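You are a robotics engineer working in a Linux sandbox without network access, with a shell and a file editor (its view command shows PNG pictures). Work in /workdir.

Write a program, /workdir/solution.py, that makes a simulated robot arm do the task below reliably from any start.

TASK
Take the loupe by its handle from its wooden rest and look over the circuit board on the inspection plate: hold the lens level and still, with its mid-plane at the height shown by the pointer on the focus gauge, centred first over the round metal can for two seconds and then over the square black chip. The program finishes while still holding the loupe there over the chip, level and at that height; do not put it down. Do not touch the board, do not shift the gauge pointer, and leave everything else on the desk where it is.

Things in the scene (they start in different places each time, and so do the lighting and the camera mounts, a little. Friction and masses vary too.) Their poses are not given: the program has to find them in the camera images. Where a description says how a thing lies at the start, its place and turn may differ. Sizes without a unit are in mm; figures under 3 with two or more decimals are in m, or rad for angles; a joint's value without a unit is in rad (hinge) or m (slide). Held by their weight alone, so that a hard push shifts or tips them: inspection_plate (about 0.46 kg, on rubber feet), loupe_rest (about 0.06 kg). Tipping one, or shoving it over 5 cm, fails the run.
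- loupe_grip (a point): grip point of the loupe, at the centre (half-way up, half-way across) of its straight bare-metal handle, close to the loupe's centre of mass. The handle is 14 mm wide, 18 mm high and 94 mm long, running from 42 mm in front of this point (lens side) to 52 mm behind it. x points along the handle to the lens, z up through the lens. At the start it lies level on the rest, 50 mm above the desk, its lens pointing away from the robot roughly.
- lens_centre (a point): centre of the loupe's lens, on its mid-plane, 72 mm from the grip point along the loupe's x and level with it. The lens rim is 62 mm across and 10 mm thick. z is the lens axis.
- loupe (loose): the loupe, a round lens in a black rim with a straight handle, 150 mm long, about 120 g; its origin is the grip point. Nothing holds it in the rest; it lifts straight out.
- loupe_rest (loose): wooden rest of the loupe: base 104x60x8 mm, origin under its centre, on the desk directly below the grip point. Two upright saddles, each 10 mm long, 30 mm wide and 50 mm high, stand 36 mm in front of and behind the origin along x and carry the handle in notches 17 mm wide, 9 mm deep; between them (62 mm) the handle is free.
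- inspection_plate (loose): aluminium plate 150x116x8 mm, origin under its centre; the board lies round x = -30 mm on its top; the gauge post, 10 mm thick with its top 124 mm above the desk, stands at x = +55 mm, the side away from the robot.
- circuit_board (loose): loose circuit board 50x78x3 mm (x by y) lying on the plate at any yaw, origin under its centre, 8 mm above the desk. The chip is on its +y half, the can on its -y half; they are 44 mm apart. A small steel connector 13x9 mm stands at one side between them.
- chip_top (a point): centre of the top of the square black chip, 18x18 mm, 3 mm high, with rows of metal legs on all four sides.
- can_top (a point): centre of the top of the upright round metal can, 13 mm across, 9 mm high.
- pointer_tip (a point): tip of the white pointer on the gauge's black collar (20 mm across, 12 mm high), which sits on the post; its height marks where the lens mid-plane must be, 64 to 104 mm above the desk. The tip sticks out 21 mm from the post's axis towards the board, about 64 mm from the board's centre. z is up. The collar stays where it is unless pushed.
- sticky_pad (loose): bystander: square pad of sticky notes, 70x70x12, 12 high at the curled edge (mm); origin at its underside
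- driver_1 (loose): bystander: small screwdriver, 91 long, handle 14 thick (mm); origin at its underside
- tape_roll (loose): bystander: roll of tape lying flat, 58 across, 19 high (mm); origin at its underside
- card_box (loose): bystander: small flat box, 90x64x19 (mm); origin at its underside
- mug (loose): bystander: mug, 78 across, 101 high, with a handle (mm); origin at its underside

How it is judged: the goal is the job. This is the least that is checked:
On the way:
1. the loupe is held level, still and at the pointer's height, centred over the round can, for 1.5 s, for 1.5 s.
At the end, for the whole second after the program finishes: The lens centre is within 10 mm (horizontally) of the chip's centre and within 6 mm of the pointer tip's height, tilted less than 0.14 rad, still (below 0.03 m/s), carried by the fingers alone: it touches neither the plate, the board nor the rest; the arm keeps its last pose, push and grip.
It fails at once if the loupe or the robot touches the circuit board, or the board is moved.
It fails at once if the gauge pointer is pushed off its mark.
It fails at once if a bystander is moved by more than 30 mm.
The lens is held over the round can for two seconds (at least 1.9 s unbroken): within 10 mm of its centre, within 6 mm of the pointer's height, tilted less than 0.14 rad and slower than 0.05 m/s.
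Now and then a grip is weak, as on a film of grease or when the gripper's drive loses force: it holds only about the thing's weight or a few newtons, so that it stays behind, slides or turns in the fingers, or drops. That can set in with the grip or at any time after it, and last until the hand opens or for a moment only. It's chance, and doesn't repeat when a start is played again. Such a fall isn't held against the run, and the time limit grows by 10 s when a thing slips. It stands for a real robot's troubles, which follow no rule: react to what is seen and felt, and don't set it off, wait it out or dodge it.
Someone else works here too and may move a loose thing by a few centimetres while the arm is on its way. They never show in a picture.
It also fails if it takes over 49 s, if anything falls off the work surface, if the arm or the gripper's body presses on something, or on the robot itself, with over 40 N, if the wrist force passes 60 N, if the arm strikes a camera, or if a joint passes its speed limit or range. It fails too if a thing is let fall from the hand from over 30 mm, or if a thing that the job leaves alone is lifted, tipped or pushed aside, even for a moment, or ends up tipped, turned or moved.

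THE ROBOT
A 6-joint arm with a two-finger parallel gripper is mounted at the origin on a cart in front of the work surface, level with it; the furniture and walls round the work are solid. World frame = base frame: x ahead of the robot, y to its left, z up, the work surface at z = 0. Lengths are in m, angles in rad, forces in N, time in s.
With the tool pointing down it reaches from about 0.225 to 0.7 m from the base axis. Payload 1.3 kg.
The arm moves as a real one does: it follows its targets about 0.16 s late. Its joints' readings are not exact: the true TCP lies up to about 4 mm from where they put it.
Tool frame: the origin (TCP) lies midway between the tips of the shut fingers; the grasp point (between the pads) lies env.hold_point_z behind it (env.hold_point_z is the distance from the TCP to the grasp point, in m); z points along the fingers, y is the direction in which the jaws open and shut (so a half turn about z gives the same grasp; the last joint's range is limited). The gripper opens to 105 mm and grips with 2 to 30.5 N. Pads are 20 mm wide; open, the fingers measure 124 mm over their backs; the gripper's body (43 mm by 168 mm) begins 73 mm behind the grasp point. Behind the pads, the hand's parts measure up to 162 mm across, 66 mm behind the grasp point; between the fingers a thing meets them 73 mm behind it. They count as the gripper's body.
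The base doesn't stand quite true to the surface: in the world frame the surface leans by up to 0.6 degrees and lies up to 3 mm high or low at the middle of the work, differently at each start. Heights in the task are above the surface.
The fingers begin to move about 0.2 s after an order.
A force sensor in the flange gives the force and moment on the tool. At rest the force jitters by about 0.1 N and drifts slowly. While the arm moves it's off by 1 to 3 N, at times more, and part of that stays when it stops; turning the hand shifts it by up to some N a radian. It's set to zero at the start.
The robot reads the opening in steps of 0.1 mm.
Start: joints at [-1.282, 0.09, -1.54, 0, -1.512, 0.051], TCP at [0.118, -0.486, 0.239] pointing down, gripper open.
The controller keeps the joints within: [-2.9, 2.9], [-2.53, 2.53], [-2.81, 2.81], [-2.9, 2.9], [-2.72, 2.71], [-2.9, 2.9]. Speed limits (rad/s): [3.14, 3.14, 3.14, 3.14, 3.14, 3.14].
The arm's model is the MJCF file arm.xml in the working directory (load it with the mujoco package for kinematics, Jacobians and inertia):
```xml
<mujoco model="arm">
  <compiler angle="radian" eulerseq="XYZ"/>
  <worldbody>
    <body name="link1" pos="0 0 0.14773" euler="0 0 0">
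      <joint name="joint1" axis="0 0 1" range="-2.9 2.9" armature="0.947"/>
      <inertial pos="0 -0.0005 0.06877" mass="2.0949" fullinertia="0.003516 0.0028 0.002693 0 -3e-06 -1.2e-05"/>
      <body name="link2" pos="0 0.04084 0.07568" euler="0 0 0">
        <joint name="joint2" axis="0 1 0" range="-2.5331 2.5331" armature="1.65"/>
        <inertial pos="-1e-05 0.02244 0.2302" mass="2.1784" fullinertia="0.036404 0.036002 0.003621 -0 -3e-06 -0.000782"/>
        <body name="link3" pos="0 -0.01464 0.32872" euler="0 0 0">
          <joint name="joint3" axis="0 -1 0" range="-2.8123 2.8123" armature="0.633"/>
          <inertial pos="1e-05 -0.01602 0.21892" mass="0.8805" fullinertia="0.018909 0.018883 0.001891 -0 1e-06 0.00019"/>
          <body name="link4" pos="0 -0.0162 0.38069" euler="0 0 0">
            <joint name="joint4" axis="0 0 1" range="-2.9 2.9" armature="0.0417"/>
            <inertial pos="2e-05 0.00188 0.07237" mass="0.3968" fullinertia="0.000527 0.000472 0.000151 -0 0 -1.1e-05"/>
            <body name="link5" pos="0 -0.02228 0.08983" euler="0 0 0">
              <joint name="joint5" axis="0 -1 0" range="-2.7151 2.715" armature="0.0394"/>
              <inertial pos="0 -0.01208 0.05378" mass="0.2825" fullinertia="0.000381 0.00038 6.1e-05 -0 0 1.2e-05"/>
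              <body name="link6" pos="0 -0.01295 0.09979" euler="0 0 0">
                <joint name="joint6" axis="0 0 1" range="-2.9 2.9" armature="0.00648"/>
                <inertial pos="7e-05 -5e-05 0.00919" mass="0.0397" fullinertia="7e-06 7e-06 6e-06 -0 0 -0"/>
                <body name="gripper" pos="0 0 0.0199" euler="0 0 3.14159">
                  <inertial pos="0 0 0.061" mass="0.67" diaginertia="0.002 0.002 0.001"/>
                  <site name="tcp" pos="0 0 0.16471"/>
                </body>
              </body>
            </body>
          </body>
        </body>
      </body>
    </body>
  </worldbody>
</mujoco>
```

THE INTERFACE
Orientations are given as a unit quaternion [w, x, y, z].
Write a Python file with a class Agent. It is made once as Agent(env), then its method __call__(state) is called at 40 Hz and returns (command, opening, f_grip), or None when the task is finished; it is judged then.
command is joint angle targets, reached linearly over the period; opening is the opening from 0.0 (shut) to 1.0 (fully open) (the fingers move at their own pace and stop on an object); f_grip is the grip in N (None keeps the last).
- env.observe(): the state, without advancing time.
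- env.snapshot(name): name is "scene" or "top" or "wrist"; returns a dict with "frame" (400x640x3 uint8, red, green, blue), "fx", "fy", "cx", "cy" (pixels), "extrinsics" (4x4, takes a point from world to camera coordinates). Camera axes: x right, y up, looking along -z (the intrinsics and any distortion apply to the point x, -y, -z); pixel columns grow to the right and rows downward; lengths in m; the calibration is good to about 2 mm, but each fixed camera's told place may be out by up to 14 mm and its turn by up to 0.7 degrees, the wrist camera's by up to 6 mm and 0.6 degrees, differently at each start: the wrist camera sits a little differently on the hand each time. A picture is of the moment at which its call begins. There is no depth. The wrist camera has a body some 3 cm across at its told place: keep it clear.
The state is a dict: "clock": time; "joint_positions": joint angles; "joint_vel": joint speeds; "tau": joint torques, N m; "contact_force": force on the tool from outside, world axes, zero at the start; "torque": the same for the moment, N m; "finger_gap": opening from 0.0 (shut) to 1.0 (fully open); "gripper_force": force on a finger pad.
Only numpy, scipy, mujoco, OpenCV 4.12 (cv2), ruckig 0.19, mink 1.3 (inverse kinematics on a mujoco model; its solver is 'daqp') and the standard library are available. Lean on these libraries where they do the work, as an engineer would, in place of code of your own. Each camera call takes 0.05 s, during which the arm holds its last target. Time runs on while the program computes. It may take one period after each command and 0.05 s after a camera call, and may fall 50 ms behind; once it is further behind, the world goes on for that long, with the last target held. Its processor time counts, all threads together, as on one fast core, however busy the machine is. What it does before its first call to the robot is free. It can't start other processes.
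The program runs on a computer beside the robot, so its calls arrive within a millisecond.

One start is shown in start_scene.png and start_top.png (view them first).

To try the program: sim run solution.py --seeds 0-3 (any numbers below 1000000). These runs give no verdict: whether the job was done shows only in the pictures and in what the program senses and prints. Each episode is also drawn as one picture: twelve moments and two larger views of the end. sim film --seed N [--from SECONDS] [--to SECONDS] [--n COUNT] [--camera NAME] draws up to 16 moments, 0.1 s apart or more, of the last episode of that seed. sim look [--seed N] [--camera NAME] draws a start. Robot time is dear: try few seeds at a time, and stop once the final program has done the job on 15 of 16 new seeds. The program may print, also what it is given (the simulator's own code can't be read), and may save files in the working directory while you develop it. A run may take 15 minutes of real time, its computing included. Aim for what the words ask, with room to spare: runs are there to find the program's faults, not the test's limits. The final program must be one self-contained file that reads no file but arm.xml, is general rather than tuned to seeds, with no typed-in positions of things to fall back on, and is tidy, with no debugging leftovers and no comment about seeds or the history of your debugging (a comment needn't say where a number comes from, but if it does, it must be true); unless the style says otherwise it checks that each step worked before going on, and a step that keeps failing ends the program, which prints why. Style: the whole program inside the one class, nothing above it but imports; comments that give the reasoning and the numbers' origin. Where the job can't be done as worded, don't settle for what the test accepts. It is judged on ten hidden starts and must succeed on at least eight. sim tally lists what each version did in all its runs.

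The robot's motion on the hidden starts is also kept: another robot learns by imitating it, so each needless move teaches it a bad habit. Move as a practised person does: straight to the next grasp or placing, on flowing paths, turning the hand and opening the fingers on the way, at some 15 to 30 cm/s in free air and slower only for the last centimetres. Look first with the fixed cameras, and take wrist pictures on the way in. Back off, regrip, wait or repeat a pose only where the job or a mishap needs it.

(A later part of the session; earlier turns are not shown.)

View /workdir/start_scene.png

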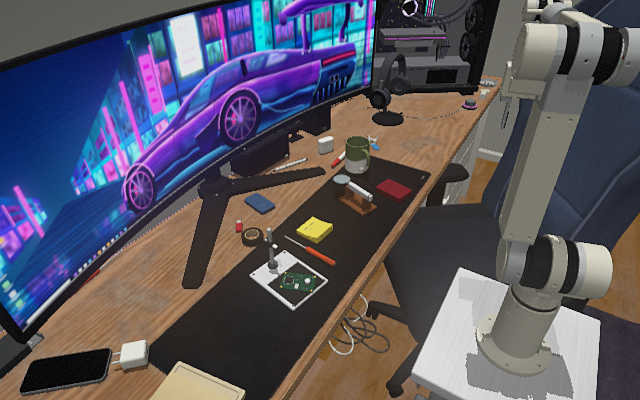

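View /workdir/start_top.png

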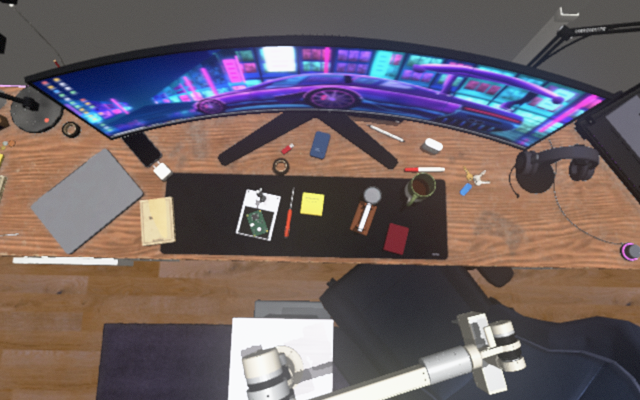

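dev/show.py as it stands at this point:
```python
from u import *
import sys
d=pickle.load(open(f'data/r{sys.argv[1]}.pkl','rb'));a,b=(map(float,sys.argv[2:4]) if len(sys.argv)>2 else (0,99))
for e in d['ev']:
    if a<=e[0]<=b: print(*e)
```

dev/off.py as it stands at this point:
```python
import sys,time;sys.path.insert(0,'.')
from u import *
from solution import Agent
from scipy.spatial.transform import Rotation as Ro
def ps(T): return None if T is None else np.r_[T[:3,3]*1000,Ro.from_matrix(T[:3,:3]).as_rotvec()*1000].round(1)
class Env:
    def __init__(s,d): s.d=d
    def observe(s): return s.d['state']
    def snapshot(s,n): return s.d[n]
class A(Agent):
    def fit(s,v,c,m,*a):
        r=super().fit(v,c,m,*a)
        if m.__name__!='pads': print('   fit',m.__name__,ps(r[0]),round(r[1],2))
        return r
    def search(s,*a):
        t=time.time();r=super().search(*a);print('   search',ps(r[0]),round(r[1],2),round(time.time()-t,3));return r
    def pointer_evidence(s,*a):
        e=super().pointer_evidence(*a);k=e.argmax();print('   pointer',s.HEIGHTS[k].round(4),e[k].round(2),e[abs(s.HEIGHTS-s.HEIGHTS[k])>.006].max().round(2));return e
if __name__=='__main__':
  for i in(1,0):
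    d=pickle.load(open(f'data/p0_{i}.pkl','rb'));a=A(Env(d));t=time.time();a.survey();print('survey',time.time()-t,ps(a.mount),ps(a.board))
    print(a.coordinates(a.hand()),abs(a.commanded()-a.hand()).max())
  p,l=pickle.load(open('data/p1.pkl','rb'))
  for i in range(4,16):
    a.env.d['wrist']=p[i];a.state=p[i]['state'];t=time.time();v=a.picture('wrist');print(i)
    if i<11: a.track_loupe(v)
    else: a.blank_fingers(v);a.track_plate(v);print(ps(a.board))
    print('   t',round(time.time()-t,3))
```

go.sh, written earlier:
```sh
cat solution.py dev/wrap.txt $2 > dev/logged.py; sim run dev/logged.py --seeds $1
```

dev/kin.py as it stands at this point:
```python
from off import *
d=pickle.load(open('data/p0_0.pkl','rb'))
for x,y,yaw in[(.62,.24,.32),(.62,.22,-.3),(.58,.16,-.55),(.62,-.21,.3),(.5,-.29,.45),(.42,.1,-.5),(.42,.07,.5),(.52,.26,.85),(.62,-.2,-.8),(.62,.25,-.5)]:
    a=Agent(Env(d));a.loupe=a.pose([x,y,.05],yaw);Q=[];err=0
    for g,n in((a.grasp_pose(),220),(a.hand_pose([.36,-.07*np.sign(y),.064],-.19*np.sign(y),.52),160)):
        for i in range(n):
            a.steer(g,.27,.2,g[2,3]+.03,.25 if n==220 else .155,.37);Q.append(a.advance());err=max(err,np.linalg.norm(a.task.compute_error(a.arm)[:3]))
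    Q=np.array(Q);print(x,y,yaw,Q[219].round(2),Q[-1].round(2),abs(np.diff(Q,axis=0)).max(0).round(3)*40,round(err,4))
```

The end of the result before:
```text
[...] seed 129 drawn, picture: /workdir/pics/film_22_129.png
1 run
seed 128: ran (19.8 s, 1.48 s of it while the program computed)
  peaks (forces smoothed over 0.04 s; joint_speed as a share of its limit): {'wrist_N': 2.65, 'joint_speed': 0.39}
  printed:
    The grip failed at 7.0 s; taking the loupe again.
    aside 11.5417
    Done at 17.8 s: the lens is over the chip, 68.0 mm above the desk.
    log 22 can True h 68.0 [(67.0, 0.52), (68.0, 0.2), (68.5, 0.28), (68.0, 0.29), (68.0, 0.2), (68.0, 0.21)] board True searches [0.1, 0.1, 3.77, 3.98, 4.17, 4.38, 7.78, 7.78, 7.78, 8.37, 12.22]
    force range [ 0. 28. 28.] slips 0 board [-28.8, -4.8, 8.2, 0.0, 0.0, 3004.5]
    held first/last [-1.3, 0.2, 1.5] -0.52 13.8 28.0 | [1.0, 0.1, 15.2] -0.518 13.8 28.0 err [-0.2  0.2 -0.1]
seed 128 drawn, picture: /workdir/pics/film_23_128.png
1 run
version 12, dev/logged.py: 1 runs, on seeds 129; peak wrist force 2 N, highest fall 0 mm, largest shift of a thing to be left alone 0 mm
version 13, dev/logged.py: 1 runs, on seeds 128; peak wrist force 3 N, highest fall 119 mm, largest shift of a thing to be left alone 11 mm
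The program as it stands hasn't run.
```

```bash
cd /workdir; cat > dev/injF.txt <<'E'
    def inject(s,r):
        if s.held is not None:
            e=np.linalg.norm(s.apply(s.hand()@s.held,s.LENS)-s.lens_target(s.CAN))
            if not hasattr(s,'t0') and e<.002: s.t0=s.now()+.3;s.k=0
            if hasattr(s,'t0'):
                if s.t0<s.now()<s.t0+.3: return r[0],.1325,2.
                if s.now()>s.t0+.3 and s.k<3: s.k+=1;return r[0],.1345,2.
        return r
    def grip_sound(s):
        s.state=dict(s.state,gripper_force=28.)
        return super().grip_sound()
E
sh dev/go.sh 138 dev/injF.txt; python dev/show.py 23 6.5 11|grep -e held -e recov; sed -n 95,330p solution.py
```

```text
seed 138: stopped at 6.25 s: the program stopped with an error, or used up its computing time (6.25 s, 0.4 s of it while the program computed)
  peaks (forces smoothed over 0.04 s; joint_speed as a share of its limit): {'wrist_N': 1.98, 'joint_speed': 0.52}
  printed:
    Traceback (most recent call last):
    ValueError: expected 6 finite numbers
seed 138 drawn, picture: /workdir/pics/film_24_138.png
1 run

    def run(self):
        self.survey()
        for _ in range(4):
            if (yield from self.pick()) and (yield from self.lift()) and (yield from self.inspect()):
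                print(f"Done at {self.now():.1f} s: the lens is over the chip, {1000 * self.pointer_height():.1f} mm above the desk.")
                return
            print(f"The grip failed at {self.now():.1f} s; taking the loupe again.")
            yield from self.recover()
        raise self.Failed("the loupe could not be held in four tries")

    def survey(self):
        """Finds everything roughly from the start pose."""
        top, scene, wrist = (self.picture(name) for name in ("top", "scene", "wrist"))
        self.calibrate(wrist)
        # Both things point roughly away from the robot. True matches score 0.6 or more.
        self.loupe, score = self.search_desk(top, self.loupe_edges(), self.SEAT[2], 1.3)
        if score < 0.4:
            raise self.Failed("the top camera shows no loupe")
        self.plate, score = self.search_desk(top, self.plate_edges(), 0.0, 1.0)
        if score < 0.4:
            raise self.Failed("the top camera shows no inspection plate")
        self.rest = self.loupe @ self.pose(-self.SEAT)
        # Board and pointer are measured against the plate, so the cameras' own errors drop out.
        self.plate, _ = self.fit(top, "white", self.plate_edges, self.plate, (0.01, 0.01, 0.002, 0.01, 0.01, 0.1), (2, 1))
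        self.find_board(top, self.plate)
        plate = self.locate(scene, self.plate_edges, self.plate, fresh=True)
        if plate is not None:
            self.pointer_votes += self.pointer_evidence(scene, plate)

    def pick(self):
        """Glides down onto the handle, following it in wrist pictures, and grips it."""
        self.opening = 0.036 if self.fallen else self.OPEN  # a fallen loupe may lie close to other things
        seen_at, deadline, free_force = -np.inf, self.now() + 9.0, None
        while True:
            goal = self.grasp_pose()
            ready = self.now() - seen_at < 0.7 and self.gap() > self.opening - 0.005
            above = self.commanded()[2, 3] - goal[2, 3]
            if not ready and above > 0.03:  # the finger tips stay above the handle until it has been seen
                goal[2, 3] += 0.04
            away = self.steer(goal, 0.27, 0.2 if above > 0.035 else 0.1, floor=goal[2, 3] + 0.03, ceiling=0.25, arch=0.37)
            if ready and away < 0.002 and abs(above) < 0.003 and self.now() - seen_at < 0.3:
                break  # the arm's lag runs out before the fingers reach the handle
            if above > 0.03 or free_force is None:
                free_force = self.state["contact_force"]
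            if self.bumped(free_force):
                return False
            if self.now() > deadline:
                raise self.Failed("the wrist camera gives no steady view of the loupe")
            if away < 0.25 and self.picture_due():
                if self.track_loupe((yield from self.wrist_picture()), fresh=self.now() - seen_at > 0.7):
                    seen_at = self.now()
            yield
        if not self.fallen:
            self.rest = self.levelled(self.loupe) @ self.pose(-self.SEAT)
        self.opening = 0.0
        deadline = self.now() + 1.0
        while not (self.state["gripper_force"] > 0.5 * self.GRIP and self.handle_in_jaws()):
            if self.now() > deadline:
                return False
            if self.state["contact_force"][2] - free_force[2] > 6.0:  # the tips have met the desk: ease up
                goal[2, 3] += 0.0003
                self.steer(goal, 0.1, 0.1)
            yield
        self.held = np.linalg.inv(self.hand()) @ self.loupe
        self.as_gripped = None
        return True

    def lift(self):
        """Goes straight up until a picture shows the handle clear of the saddles."""
        goal = self.commanded()
        bottom, goal[2, 3] = goal[2, 3], self.CARRY
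        while True:
            # Slowly for the 9 mm of the notches, which leave only 1.5 mm of play on each side.
            self.steer(goal, 0.1, 0.06 if self.commanded()[2, 3] < bottom + 0.009 else 0.18)
            if self.picture_due():
                view = yield from self.wrist_picture()
                if not (self.track_held(view) and self.grip_sound()):
                    return False
                if self.apply(view["hand"] @ self.held, self.NOTCHES)[:, 2].min() > self.rest[2, 3] + self.SEAT[2] + 0.011:
                    return True
            yield

    def inspect(self):
        """Holds over the can for two seconds and a margin, then settles over the chip."""
        self.can_done = self.can_done or (yield from self.hover(self.CAN, 2.2))
        return self.can_done and (yield from self.hover(self.CHIP, 0.4))

    def hover(self, part, seconds):
        """Brings the lens over a part of the board and keeps it there. False if the grip fails."""
        deadline = self.now() + 14.0
        from_afar = np.linalg.norm(self.apply(self.hand() @ self.held, self.LENS) - self.lens_target(part)) > 0.06
        speed, arch = (0.25, 0.25) if from_afar else (0.12, 0.0)
        aim = since = None
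        while True:
            target = self.lens_target(part)
            goal = self.hover_pose(target)
            if aim is None or self.loupe_shift(aim @ self.held, goal @ self.held) > 0.0015:
                aim = goal  # smaller changes are measuring noise: the hand keeps still
            known = self.plate_known()
            if known:
                away = self.carry(aim, speed, 0.2, arch)
            else:
                away = self.carry(self.pose([0.0, 0.0, self.CARRY - aim[2, 3]]) @ aim, speed, 0.2, arch)
            if not known and away < 0.002 and self.commanded()[2, 3] > self.CARRY - 0.002:
                if not (yield from self.look_aside(aim)):
                    return False
            since = (since or self.now()) if known and self.on_target(target) else None
            if self.picture_due() or not self.handle_in_jaws():
                if not (yield from self.watch()):
                    return False
                steady = since and self.now() - max(since, self.slipped_at) > seconds
                if steady and self.on_target(self.lens_target(part)):
                    return True
            if self.now() > deadline:
                raise self.Failed("the lens does not settle over the board")
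            yield

    def look_aside(self, aim):
        """Steps to one side when the loupe has kept the plate from view. False if the grip fails."""
        goal = self.pose([0.0, 0.0, self.CARRY - aim[2, 3]], -np.sign(aim[1, 3]) * 0.28) @ aim
        deadline = self.now() + 2.5
        while not self.plate_known():
            if self.now() > deadline:
                raise self.Failed("the plate, the board or the pointer cannot be made out")
            self.steer(goal, 0.2, 0.2)
            if self.picture_due() and not (yield from self.watch()):
                return False
            yield
        return True

    def watch(self):
        """One wrist picture while carrying: checks the grip and follows the plate."""
        view = yield from self.wrist_picture()
        if not (self.track_held(view) and self.grip_sound()):
            return False
        self.track_plate(view)
        return True

    def recover(self):
        """Frees the hand, since only a new grip cures a weak one, and finds where the loupe is."""
        if self.held is not None and self.handle_in_jaws():
            yield from self.put_back()
        self.halt()
        self.opening, self.held = self.OPEN, None
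        yield from self.pause(0.6)  # the fingers open and a falling loupe comes to rest
        if self.find_loupe(("wrist",)):
            return
        radius, bearing = self.across.current_position
        radius = max(radius - 0.06, 0.36)  # back and up: the wrist camera looks ahead of the fingers
        goal = self.hand_pose([radius * np.cos(bearing), radius * np.sin(bearing), 0.2], bearing, self.LEAN)
        while self.steer(goal, 0.2, 0.2, floor=0.09) > 0.002 or self.hand()[2, 3] < 0.19:
            yield
        if not self.find_loupe(("wrist", "scene", "top")):
            raise self.Failed("the loupe is lost and no camera shows it")

    def put_back(self):
        """Lays a badly held loupe in its rest. Ends early if it drops or meets something."""
        deadline, free_force = self.now() + 7.0, None
        while self.now() < deadline:
            seat = self.rest @ self.pose(self.SEAT)
            goal = self.hold_level(self.heading(seat), [0.0, 0.0, 0.0], seat[:3, 3])
            goal[2, 3] += seat[2, 3] + 0.001 - self.apply(goal @ self.held, self.NOTCHES)[:, 2].min()
            miss = self.hand()[:3, 3] - goal[:3, 3]
            if np.hypot(*miss[:2]) < 0.005 and miss[2] < 0.0015:
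                return
            above = self.commanded()[2, 3] - goal[2, 3]
            if above > 0.010 and np.hypot(*miss[:2]) > 0.002:  # into the notches only when lined up
                goal[2, 3] += 0.014
            entering = above < 0.03 and np.hypot(*miss[:2]) < 0.02
            # A wide margin to the gauge, as the hand also turns to the rest's yaw on the way.
            self.carry(goal, 0.25, 0.05 if entering else 0.18, 0.45, floor=goal[2, 3], margin=0.025)
            if miss[2] > 0.015 or free_force is None:
                free_force = self.state["contact_force"]
            if self.bumped(free_force) or not self.handle_in_jaws():
                return
            if self.picture_due():
                view = yield from self.wrist_picture()
                self.track_held(view)
                if above > 0.025:
                    self.track_rest(view)
            yield
        raise self.Failed("the slipping loupe could not be laid back in its rest")

    def pause(self, seconds):
        end = self.now() + seconds
        while self.now() < end:
            yield

    # ---------------------------------------------------------------- goals and checks

    def grasp_pose(self):
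        if not self.fallen:
            return self.hand_pose(self.loupe[:3, 3], self.heading(self.loupe), self.LEAN)
        lean = np.clip(self.LEAN + np.arcsin(self.loupe[2, 0]), 0.3, 0.7)
        goal = self.hand_pose(self.loupe[:3, 3], self.heading(self.loupe), lean)
        if abs(self.coordinates(goal)[3]) > 2.3:
            raise self.Failed("the loupe lies turned further than the wrist can follow")
        # The leaning pads' lowest corner is 17 mm below the hand's origin and the handle's underside
        # 9 mm, so a grip 14 mm shallower keeps the fingers 4 mm off what the loupe lies on.
        goal[2, 3] = max(goal[2, 3], self.rest[2, 3] + 0.009)
        return goal @ self.pose([0.0, 0.0, -0.014])

    def pointer_height(self):
        return self.HEIGHTS[self.pointer_votes.argmax()]

    def plate_known(self):
        """The plate was seen just now, the board is found and one pointer height clearly leads."""
        rival = self.pointer_votes[np.abs(self.HEIGHTS - self.pointer_height()) > 0.006].max()
        return self.now() - self.plate_seen_at < 0.9 and self.board_found and self.pointer_votes.max() - rival > 0.15

    def lens_target(self, part):
        """Over the part at the pointer's height; up to 4 mm short if the rim would come within 9 mm of the pointer."""
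        target = self.apply(self.board, part)
        target[0] -= np.clip(0.009 - self.gauge_room(target), 0.0, 0.004)
        target = self.apply(self.plate, target)
        target[2] = self.plate[2, 3] + self.pointer_height()
        return target

    def hover_pose(self, target):
        """The handle points at the robot's base, which keeps the wrist straight."""
        x, y, _ = self.apply(self.plate, self.BOARD)
        return self.hold_level(np.arctan2(y, x), self.LENS, target)

    def hold_level(self, yaw, point, place):
        """The hand pose that levels the loupe, however it sits in the fingers, with a point of it at a place."""
        hand = self.hand_pose([0.0, 0.0, 0.0], yaw, np.clip(self.lean_to_level(self.held), 0.15, 0.78))
        hand[:3, 3] = place - self.apply(hand @ self.held, point)
        return hand

    @staticmethod
    def lean_to_level(held):
        return np.arctan2(held[2, 0], held[0, 0])

    def loupe_shift(self, first, second):
        """How far the lens or the grip point differs between two poses of the loupe."""
Traceback (most recent call last):
  File "/workdir/dev/show.py", line 3, in <module>
    d=pickle.load(open(f'data/r{sys.argv[1]}.pkl','rb'));a,b=(map(float,sys.argv[2:4]) if len(sys.argv)>2 else (0,99))
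                  ~~~~^^^^^^^^^^^^^^^^^^^^^^^^^^^^^^^^^
FileNotFoundError: [Errno 2] No such file or directory: 'data/r23.pkl'
```

```bash
cd /workdir; cat > dev/stress.py <<'E'
from off import *
d=pickle.load(open('data/p0_0.pkl','rb'));rng=np.random.default_rng(int(sys.argv[1]));a=Agent(Env(d));mx=0;n=0;bad=0;prev=None;late=0
for k in range(int(sys.argv[2])):
    g=a.hand_pose([rng.uniform(.38,.6),rng.uniform(-.3,.3),rng.uniform(.03,.15)],rng.uniform(-.4,.4),.52);N=rng.integers(5,260)
    for i in range(N):
        if i%8==0 and rng.random()<.4 and i<150: g[:3,3]+=rng.normal(0,10.**rng.uniform(-9,-2.5),3)
        a.periods=1+(i%6<2);p=a.periods;aw=a.steer(g,.27,.2,g[2,3]+.03,.25,.37);txt=repr(a.across)+repr(a.upright);q0=a.arm.q
        try:q=a.advance()
        except Exception as e: print('EXC',repr(e)[:100]);q=np.full(6,np.nan)
        n+=1
        if not np.isfinite(q).all():
            bad+=1
            if bad<3: print(txt,'\n->',a.across.current_position,a.upright.current_position,q0,a.arm.q)
            a=Agent(Env(d));prev=None;break
        if prev is not None: mx=max(mx,abs(q-prev).max()/.025/p)
        prev=q
    else: late+=N>230 and abs(a.commanded()-g).max()>1e-4
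print(n,'steps',bad,'bad',late,'late',mx)
E
python dev/stress.py 0 300
```

```text
38698 steps 0 bad 0 late 1.7714494395737823
```

```bash
cd /workdir; (for s in 1 2 3 4; do python dev/stress.py $s 900 > dev/st$s.txt 2>&1 & done; wait); cat dev/st?.txt; python - <<'E'
import mink,inspect
from mink.lie import so3,se3
for f in (so3.SO3.ljacinv,se3.SE3.ljacinv,se3._getQ,se3.SE3.log,mink.FrameTask.compute_jacobian): print(inspect.getsource(f))
E
```

```text

inp.synchronization = Synchronization.Phase
inp.current_position = [0.5343305952996023, -0.198699067344509]
inp.current_velocity = [3.377041703384986e-14, -8.986398957824515e-19]
inp.current_acceleration = [-4.823923750176003e-13, -1.387778780781446e-17]
inp.target_position = [0.5343305952996006, -0.198699067344509]
inp.target_velocity = [0, 0]
inp.target_acceleration = [0, 0]
inp.max_velocity = [0.189, 0.5053051469916475]
inp.max_acceleration = [0.45, 0.8421752449860791]
inp.max_jerk = [6, 12]
inp.max_position = [inf, inf]
inp.min_position = [-inf, -inf]

inp.synchronization = Synchronization.No
inp.current_position = [0.1231716728558334, 0.4362240841258229, 0.52]
inp.current_velocity = [-0.1626000596870136, 0.1315783612847216, 0]
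inp.current_acceleration = [-0.02500091281647387, -2.5, 0]
inp.target_position = [0.09799931335417343, 0.4404100367871271, 0.52]
inp.target_velocity = [0, 0, 0]
inp.target_acceleration = [0, 0, 0]
inp.max_velocity = [0.2, 0.8, 0.5]
inp.max_acceleration = [0.8, 2.5, 1.5]
inp.max_jerk = [8, 30, 15]
inp.max_position = [inf, inf, inf]
inp.min_position = [-inf, -inf, -inf]
 
-> [nan, -0.19869906734450898] [0.11517708539712876, 0.4399754037950729, 0.52] [-0.2806 -0.0396 -2.0082  0.3708 -0.7464 -0.7375] [nan nan nan nan nan nan]

inp.synchronization = Synchronization.Phase
inp.current_position = [0.5040969238525479, 0.4264468308999632]
inp.current_velocity = [5.145757623719429e-14, -1.10418287792784e-20]
inp.current_acceleration = [-1.560795895664703e-11, -2.343740165052649e-18]
inp.target_position = [0.5040969238525461, 0.4264468308999633]
inp.target_velocity = [0, 0]
inp.target_acceleration = [0, 0]
inp.max_velocity = [0.189, 0.5356112827202593]
inp.max_acceleration = [0.45, 0.892685471200432]
inp.max_jerk = [6, 12]
inp.max_position = [inf, inf]
inp.min_position = [-inf, -inf]

inp.synchronization = Synchronization.No
inp.current_position = [0.08789542091999776, -0.1584735368180734, 0.5200000000000001]
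inp.current_velocity = [-0.1649832683753364, 0, 0]
inp.current_acceleration = [0.4072749512564161, 0, 0]
inp.target_position = [0.06866161727997297, -0.1584735368180734, 0.5200000000000001]
inp.target_velocity = [0, 0, 0]
inp.target_acceleration = [0, 0, 0]
inp.max_velocity = [0.2, 0.8, 0.5]
inp.max_acceleration = [0.8, 2.5, 1.5]
inp.max_jerk = [8, 30, 15]
inp.max_position = [inf, inf, inf]
inp.min_position = [-inf, -inf, -inf]
 
-> [nan, 0.42644683089996316] [0.08032201685429577, -0.15847353681807344, 0.5200000000000001] [ 0.5481 -0.125  -2.2185 -0.2614 -0.5605  0.4675] [nan nan nan nan nan nan]
116809 steps 2 bad 0 late 1.9640668415698048

inp.synchronization = Synchronization.Phase
inp.current_position = [0.5542035570677004, 0.269328906088414]
inp.current_velocity = [1.455616761341166e-13, 1.033975760957828e-26]
inp.current_acceleration = [0, 4.135903062765138e-25]
inp.target_position = [0.5542035570676945, 0.2693289060884141]
inp.target_velocity = [0, 0]
inp.target_acceleration = [0, 0]
inp.max_velocity = [0.189, 0.4871856135831646]
inp.max_acceleration = [0.45, 0.8119760226386077]
inp.max_jerk = [6, 12]
inp.max_position = [inf, inf]
inp.min_position = [-inf, -inf]

inp.synchronization = Synchronization.No
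inp.current_position = [0.1496415993805021, -0.157731786588311, 0.5199999999999998]
inp.current_velocity = [-0.1442149165961442, 4.336808689942018e-19, 0]
inp.current_acceleration = [0.2843499586809675, 0, 0]
inp.target_position = [0.1130556004686827, -0.157731786588311, 0.5200000000000001]
inp.target_velocity = [0, 0, 0]
inp.target_acceleration = [0, 0, 0]
inp.max_velocity = [0.2, 0.8, 0.5]
inp.max_acceleration = [0.8, 2.5, 1.5]
inp.max_jerk = [8, 30, 15]
inp.max_position = [inf, inf, inf]
inp.min_position = [-inf, -inf, -inf]
 
-> [nan, 0.26932890608841403] [0.14278629099904605, -0.15773178658831097, 0.5199999999999998] [ 0.3774 -0.0563 -2.0058 -0.2046 -0.6977  0.3897] [nan nan nan nan nan nan]

inp.synchronization = Synchronization.Phase
inp.current_position = [0.5202891434018069, -0.3710755984938401]
inp.current_velocity = [-1.292469702833642e-27, 3.441345633579852e-13]
inp.current_acceleration = [-5.169878828456423e-26, 0]
inp.target_position = [0.5202891434018068, -0.3710755984938546]
inp.target_velocity = [0, 0]
inp.target_acceleration = [0, 0]
inp.max_velocity = [0.189, 0.5189422140055794]
inp.max_acceleration = [0.45, 0.8649036900092989]
inp.max_jerk = [6, 12]
inp.max_position = [inf, inf]
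inp.min_position = [-inf, -inf]

inp.synchronization = Synchronization.No
inp.current_position = [0.1647041558970662, 0.3048415644326026, 0.52]
inp.current_velocity = [-0.1997028578969121, 1.084202172485504e-19, 0]
inp.current_acceleration = [0.0689512411012807, 0, 0]
inp.target_position = [0.1314270832447319, 0.3048415644326026, 0.52]
inp.target_velocity = [0, 0, 0]
inp.target_acceleration = [0, 0, 0]
inp.max_velocity = [0.2, 0.8, 0.5]
inp.max_acceleration = [0.8, 2.5, 1.5]
inp.max_jerk = [8, 30, 15]
inp.max_position = [inf, inf, inf]
inp.min_position = [-inf, -inf, -inf]
 
-> [0.5202891434018069, nan] [0.15497186872026383, 0.3048415644326026, 0.52] [-0.4121 -0.1623 -2.0362  0.2399 -0.7881 -0.4738] [nan nan nan nan nan nan]
119387 steps 3 bad 0 late 1.8952013073747993

inp.synchronization = Synchronization.Phase
inp.current_position = [0.472227834024759, -0.5930920159732265]
inp.current_velocity = [1.292469715083094e-27, 4.456272666722521e-14]
inp.current_acceleration = [5.169878828456423e-26, 0]
inp.target_position = [0.472227834024759, -0.5930920159732288]
inp.target_velocity = [0, 0]
inp.target_acceleration = [0, 0]
inp.max_velocity = [0.189, 0.5717579112158896]
inp.max_acceleration = [0.45, 0.9529298520264827]
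inp.max_jerk = [6, 12]
inp.max_position = [inf, inf]
inp.min_position = [-inf, -inf]

inp.synchronization = Synchronization.No
inp.current_position = [0.04069197755357442, 0.528361868771494, 0.52]
inp.current_velocity = [-2.602085213965211e-18, 0, 0]
inp.current_acceleration = [0, 0, 0]
inp.target_position = [0.04069197755357443, 0.5283618687714942, 0.52]
inp.target_velocity = [0, 0, 0]
inp.target_acceleration = [0, 0, 0]
inp.max_velocity = [0.2, 0.8, 0.5]
inp.max_acceleration = [0.8, 2.5, 1.5]
inp.max_jerk = [8, 30, 15]
inp.max_position = [inf, inf, inf]
inp.min_position = [-inf, -inf, -inf]
 
-> [0.472227834024759, nan] [0.04069197755357442, 0.528361868771494, 0.52] [-0.7254 -0.0589 -2.2178  0.5438 -0.6303 -1.0477] [nan nan nan nan nan nan]

inp.synchronization = Synchronization.Phase
inp.current_position = [0.4638332886006332, -0.1831140576717424]
inp.current_velocity = [7.107560476886544e-15, 1.058287678573084e-18]
inp.current_acceleration = [-5.000758037451087e-13, 1.734723475976807e-17]
inp.target_position = [0.4638332886006325, -0.1831140576717424]
inp.target_velocity = [0, 0]
inp.target_acceleration = [0, 0]
inp.max_velocity = [0.189, 0.5821056975332224]
inp.max_acceleration = [0.45, 0.9701761625553706]
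inp.max_jerk = [6, 12]
inp.max_position = [inf, inf]
inp.min_position = [-inf, -inf]

inp.synchronization = Synchronization.No
inp.current_position = [0.06667580164896955, 0.2287519051836062, 0.5199999999999999]
inp.current_velocity = [0, 0, 0]
inp.current_acceleration = [0, 0, 0]
inp.target_position = [0.06667580164896955, 0.2287519051836062, 0.5200000000000001]
inp.target_velocity = [0, 0, 0]
inp.target_acceleration = [0, 0, 0]
inp.max_velocity = [0.2, 0.8, 0.5]
inp.max_acceleration = [0.8, 2.5, 1.5]
inp.max_jerk = [8, 30, 15]
inp.max_position = [inf, inf, inf]
inp.min_position = [-inf, -inf, -inf]
 
-> [nan, -0.18311405767174244] [0.06667580164896955, 0.22875190518360625, 0.5199999999999999] [-0.2017 -0.2123 -2.3093  0.2349 -0.5501 -0.417 ] [nan nan nan nan nan nan]
116612 steps 4 bad 0 late 1.851559613060818

inp.synchronization = Synchronization.Phase
inp.current_position = [0.597679864261569, 0.4563764848716952]
inp.current_velocity = [5.059891388766172e-19, 4.171262730562045e-13]
inp.current_acceleration = [8.673617379884035e-18, -1.107160017750855e-11]
inp.target_position = [0.597679864261569, 0.4563764848716721]
inp.target_velocity = [0, 0]
inp.target_acceleration = [0, 0]
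inp.max_velocity = [0.189, 0.4517468567116342]
inp.max_acceleration = [0.45, 0.7529114278527237]
inp.max_jerk = [6, 12]
inp.max_position = [inf, inf]
inp.min_position = [-inf, -inf]

inp.synchronization = Synchronization.No
inp.current_position = [0.06518207486888547, -0.5802986510059545, 0.52]
inp.current_velocity = [-0.1991752232881723, 0, 0]
inp.current_acceleration = [0.1148757040859507, 0, 0]
inp.target_position = [0.03305001968747237, -0.5802986510059545, 0.52]
inp.target_velocity = [0, 0, 0]
inp.target_acceleration = [0, 0, 0]
inp.max_velocity = [0.2, 0.8, 0.5]
inp.max_acceleration = [0.8, 2.5, 1.5]
inp.max_jerk = [8, 30, 15]
inp.max_position = [inf, inf, inf]
inp.min_position = [-inf, -inf, -inf]
 
-> [0.597679864261569, nan] [0.055533575001250966, -0.5802986510059545, 0.52] [ 0.6468  0.2642 -1.8843 -0.5766 -0.6879  1.1658] [nan nan nan nan nan nan]
118621 steps 1 bad 0 late 1.9497055833405152
    @classmethod
    def ljacinv(cls, other: np.ndarray) -> np.ndarray:
        theta = np.float64(mujoco.mju_norm3(other))
        t2 = theta * theta
        if theta < get_epsilon(theta.dtype):
            beta = (1.0 / 12.0) * (
                1.0 + t2 / 60.0 * (1.0 + t2 / 42.0 * (1.0 + t2 / 40.0))
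            )
        else:
            beta = (1.0 / t2) * (
                1.0 - (theta * np.sin(theta) / (2.0 * (1.0 - np.cos(theta))))
            )
        # ljacinv = eye(3) - 0.5 * skew_other + beta * (skew_other @ skew_other)
        ljacinv = np.empty((3, 3))
        # skew_other @ skew_other == outer(other) - inner(other) * eye(3)
        mujoco.mju_mulMatMat(ljacinv, other.reshape(3, 1), other.reshape(1, 3))
        inner_product = mujoco.mju_dot3(other, other)
        ljacinv[0, 0] -= inner_product
        ljacinv[1, 1] -= inner_product
        ljacinv[2, 2] -= inner_product
        ljacinv *= beta
        # - 0.5 * skew_other
        alpha_vec = -0.5 * other
        ljacinv[0, 1] += -alpha_vec[2]
        ljacinv[0, 2] += alpha_vec[1]
        ljacinv[1, 0] += alpha_vec[2]
        ljacinv[1, 2] += -alpha_vec[0]
        ljacinv[2, 0] += -alpha_vec[1]
        ljacinv[2, 1] += alpha_vec[0]
        # + eye(3)
        ljacinv[0, 0] += 1.0
        ljacinv[1, 1] += 1.0
        ljacinv[2, 2] += 1.0
        return ljacinv

    @classmethod
    def ljacinv(cls, other: np.ndarray) -> np.ndarray:
        theta_squared = np.float64(mujoco.mju_dot3(other[3:], other[3:]))
        if theta_squared < get_epsilon(theta_squared.dtype):
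            return np.eye(cls.tangent_dim)
        ljacinv_se3 = np.zeros((cls.tangent_dim, cls.tangent_dim), dtype=np.float64)
        ljac_translation = _getQ(other)
        ljacinv_so3 = SO3.ljacinv(other[3:])
        ljacinv_se3[:3, :3] = ljacinv_so3
        ljacinv_se3[:3, 3:] = -ljacinv_so3 @ ljac_translation @ ljacinv_so3
        ljacinv_se3[3:, 3:] = ljacinv_so3
        return ljacinv_se3

def _getQ(c) -> np.ndarray:
    theta = np.float64(mujoco.mju_norm3(c[3:]))
    t2 = theta * theta
    A = 0.5
    if t2 < get_epsilon(t2.dtype):
        B = (1.0 / 6.0) + (1.0 / 120.0) * t2
        C = -(1.0 / 24.0) + (1.0 / 720.0) * t2
        D = -(1.0 / 60.0)
    else:
        t4 = t2 * t2
        sin_theta = np.sin(theta)
        cos_theta = np.cos(theta)
        B = (theta - sin_theta) / (t2 * theta)
        C = (1.0 - 0.5 * t2 - cos_theta) / t4
        D = (2.0 * theta - 3.0 * sin_theta + theta * cos_theta) / (2.0 * t4 * theta)
    V = skew(c[:3])
    W = skew(c[3:])
    VW = V @ W
    WV = VW.T
    WVW = WV @ W
    VWW = VW @ W
    return (
        +A * V
        + B * (WV + VW + WVW)
        - C * (VWW - VWW.T - 3.0 * WVW)
        + D * (WVW @ W + W @ WVW)
    )

    def log(self) -> np.ndarray:
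        omega = self.rotation().log()
        theta = np.float64(mujoco.mju_norm3(omega))
        t2 = theta * theta
        skew_omega = skew(omega)
        skew_omega2 = skew_omega @ skew_omega
        if t2 < get_epsilon(t2.dtype):
            vinv_mat = (
                np.eye(3, dtype=np.float64) - 0.5 * skew_omega + skew_omega2 / 12.0
            )
        else:
            half_theta = 0.5 * theta
            vinv_mat = (
                np.eye(3, dtype=np.float64)
                - 0.5 * skew_omega
                + (1.0 - 0.5 * theta * np.cos(half_theta) / np.sin(half_theta))
                / t2
                * skew_omega2
            )
        tangent = np.empty(SE3.tangent_dim, dtype=np.float64)
        tangent[:3] = vinv_mat @ self.translation()
        tangent[3:] = omega
        return tangent

    def compute_jacobian(self, configuration: Configuration) -> np.ndarray:
        r"""Compute the frame task Jacobian.

        The derivation of the formula for this Jacobian is detailed in
        [FrameTaskJacobian]_.

        Args:
            configuration: Robot configuration :math:`q`.

        Returns:
            Frame task jacobian :math:`J(q)`.
        """
        if self.transform_target_to_world is None:
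            raise TargetNotSet(self.__class__.__name__)

        jac = configuration.get_frame_jacobian(self.frame_name, self.frame_type)
        frame = configuration._get_transform_frame_to_world_wxyz_xyz(
            self.frame_name, self.frame_type
        )
        target = self.transform_target_to_world.wxyz_xyz
        if _native is not None:
            T_tb = _native.se3_inverse_multiply(target, frame)
            return -_native.se3_jlog(T_tb) @ jac
        T_tb = SE3(wxyz_xyz=target).inverse() @ SE3(wxyz_xyz=frame)
        return -T_tb.jlog() @ jac
```

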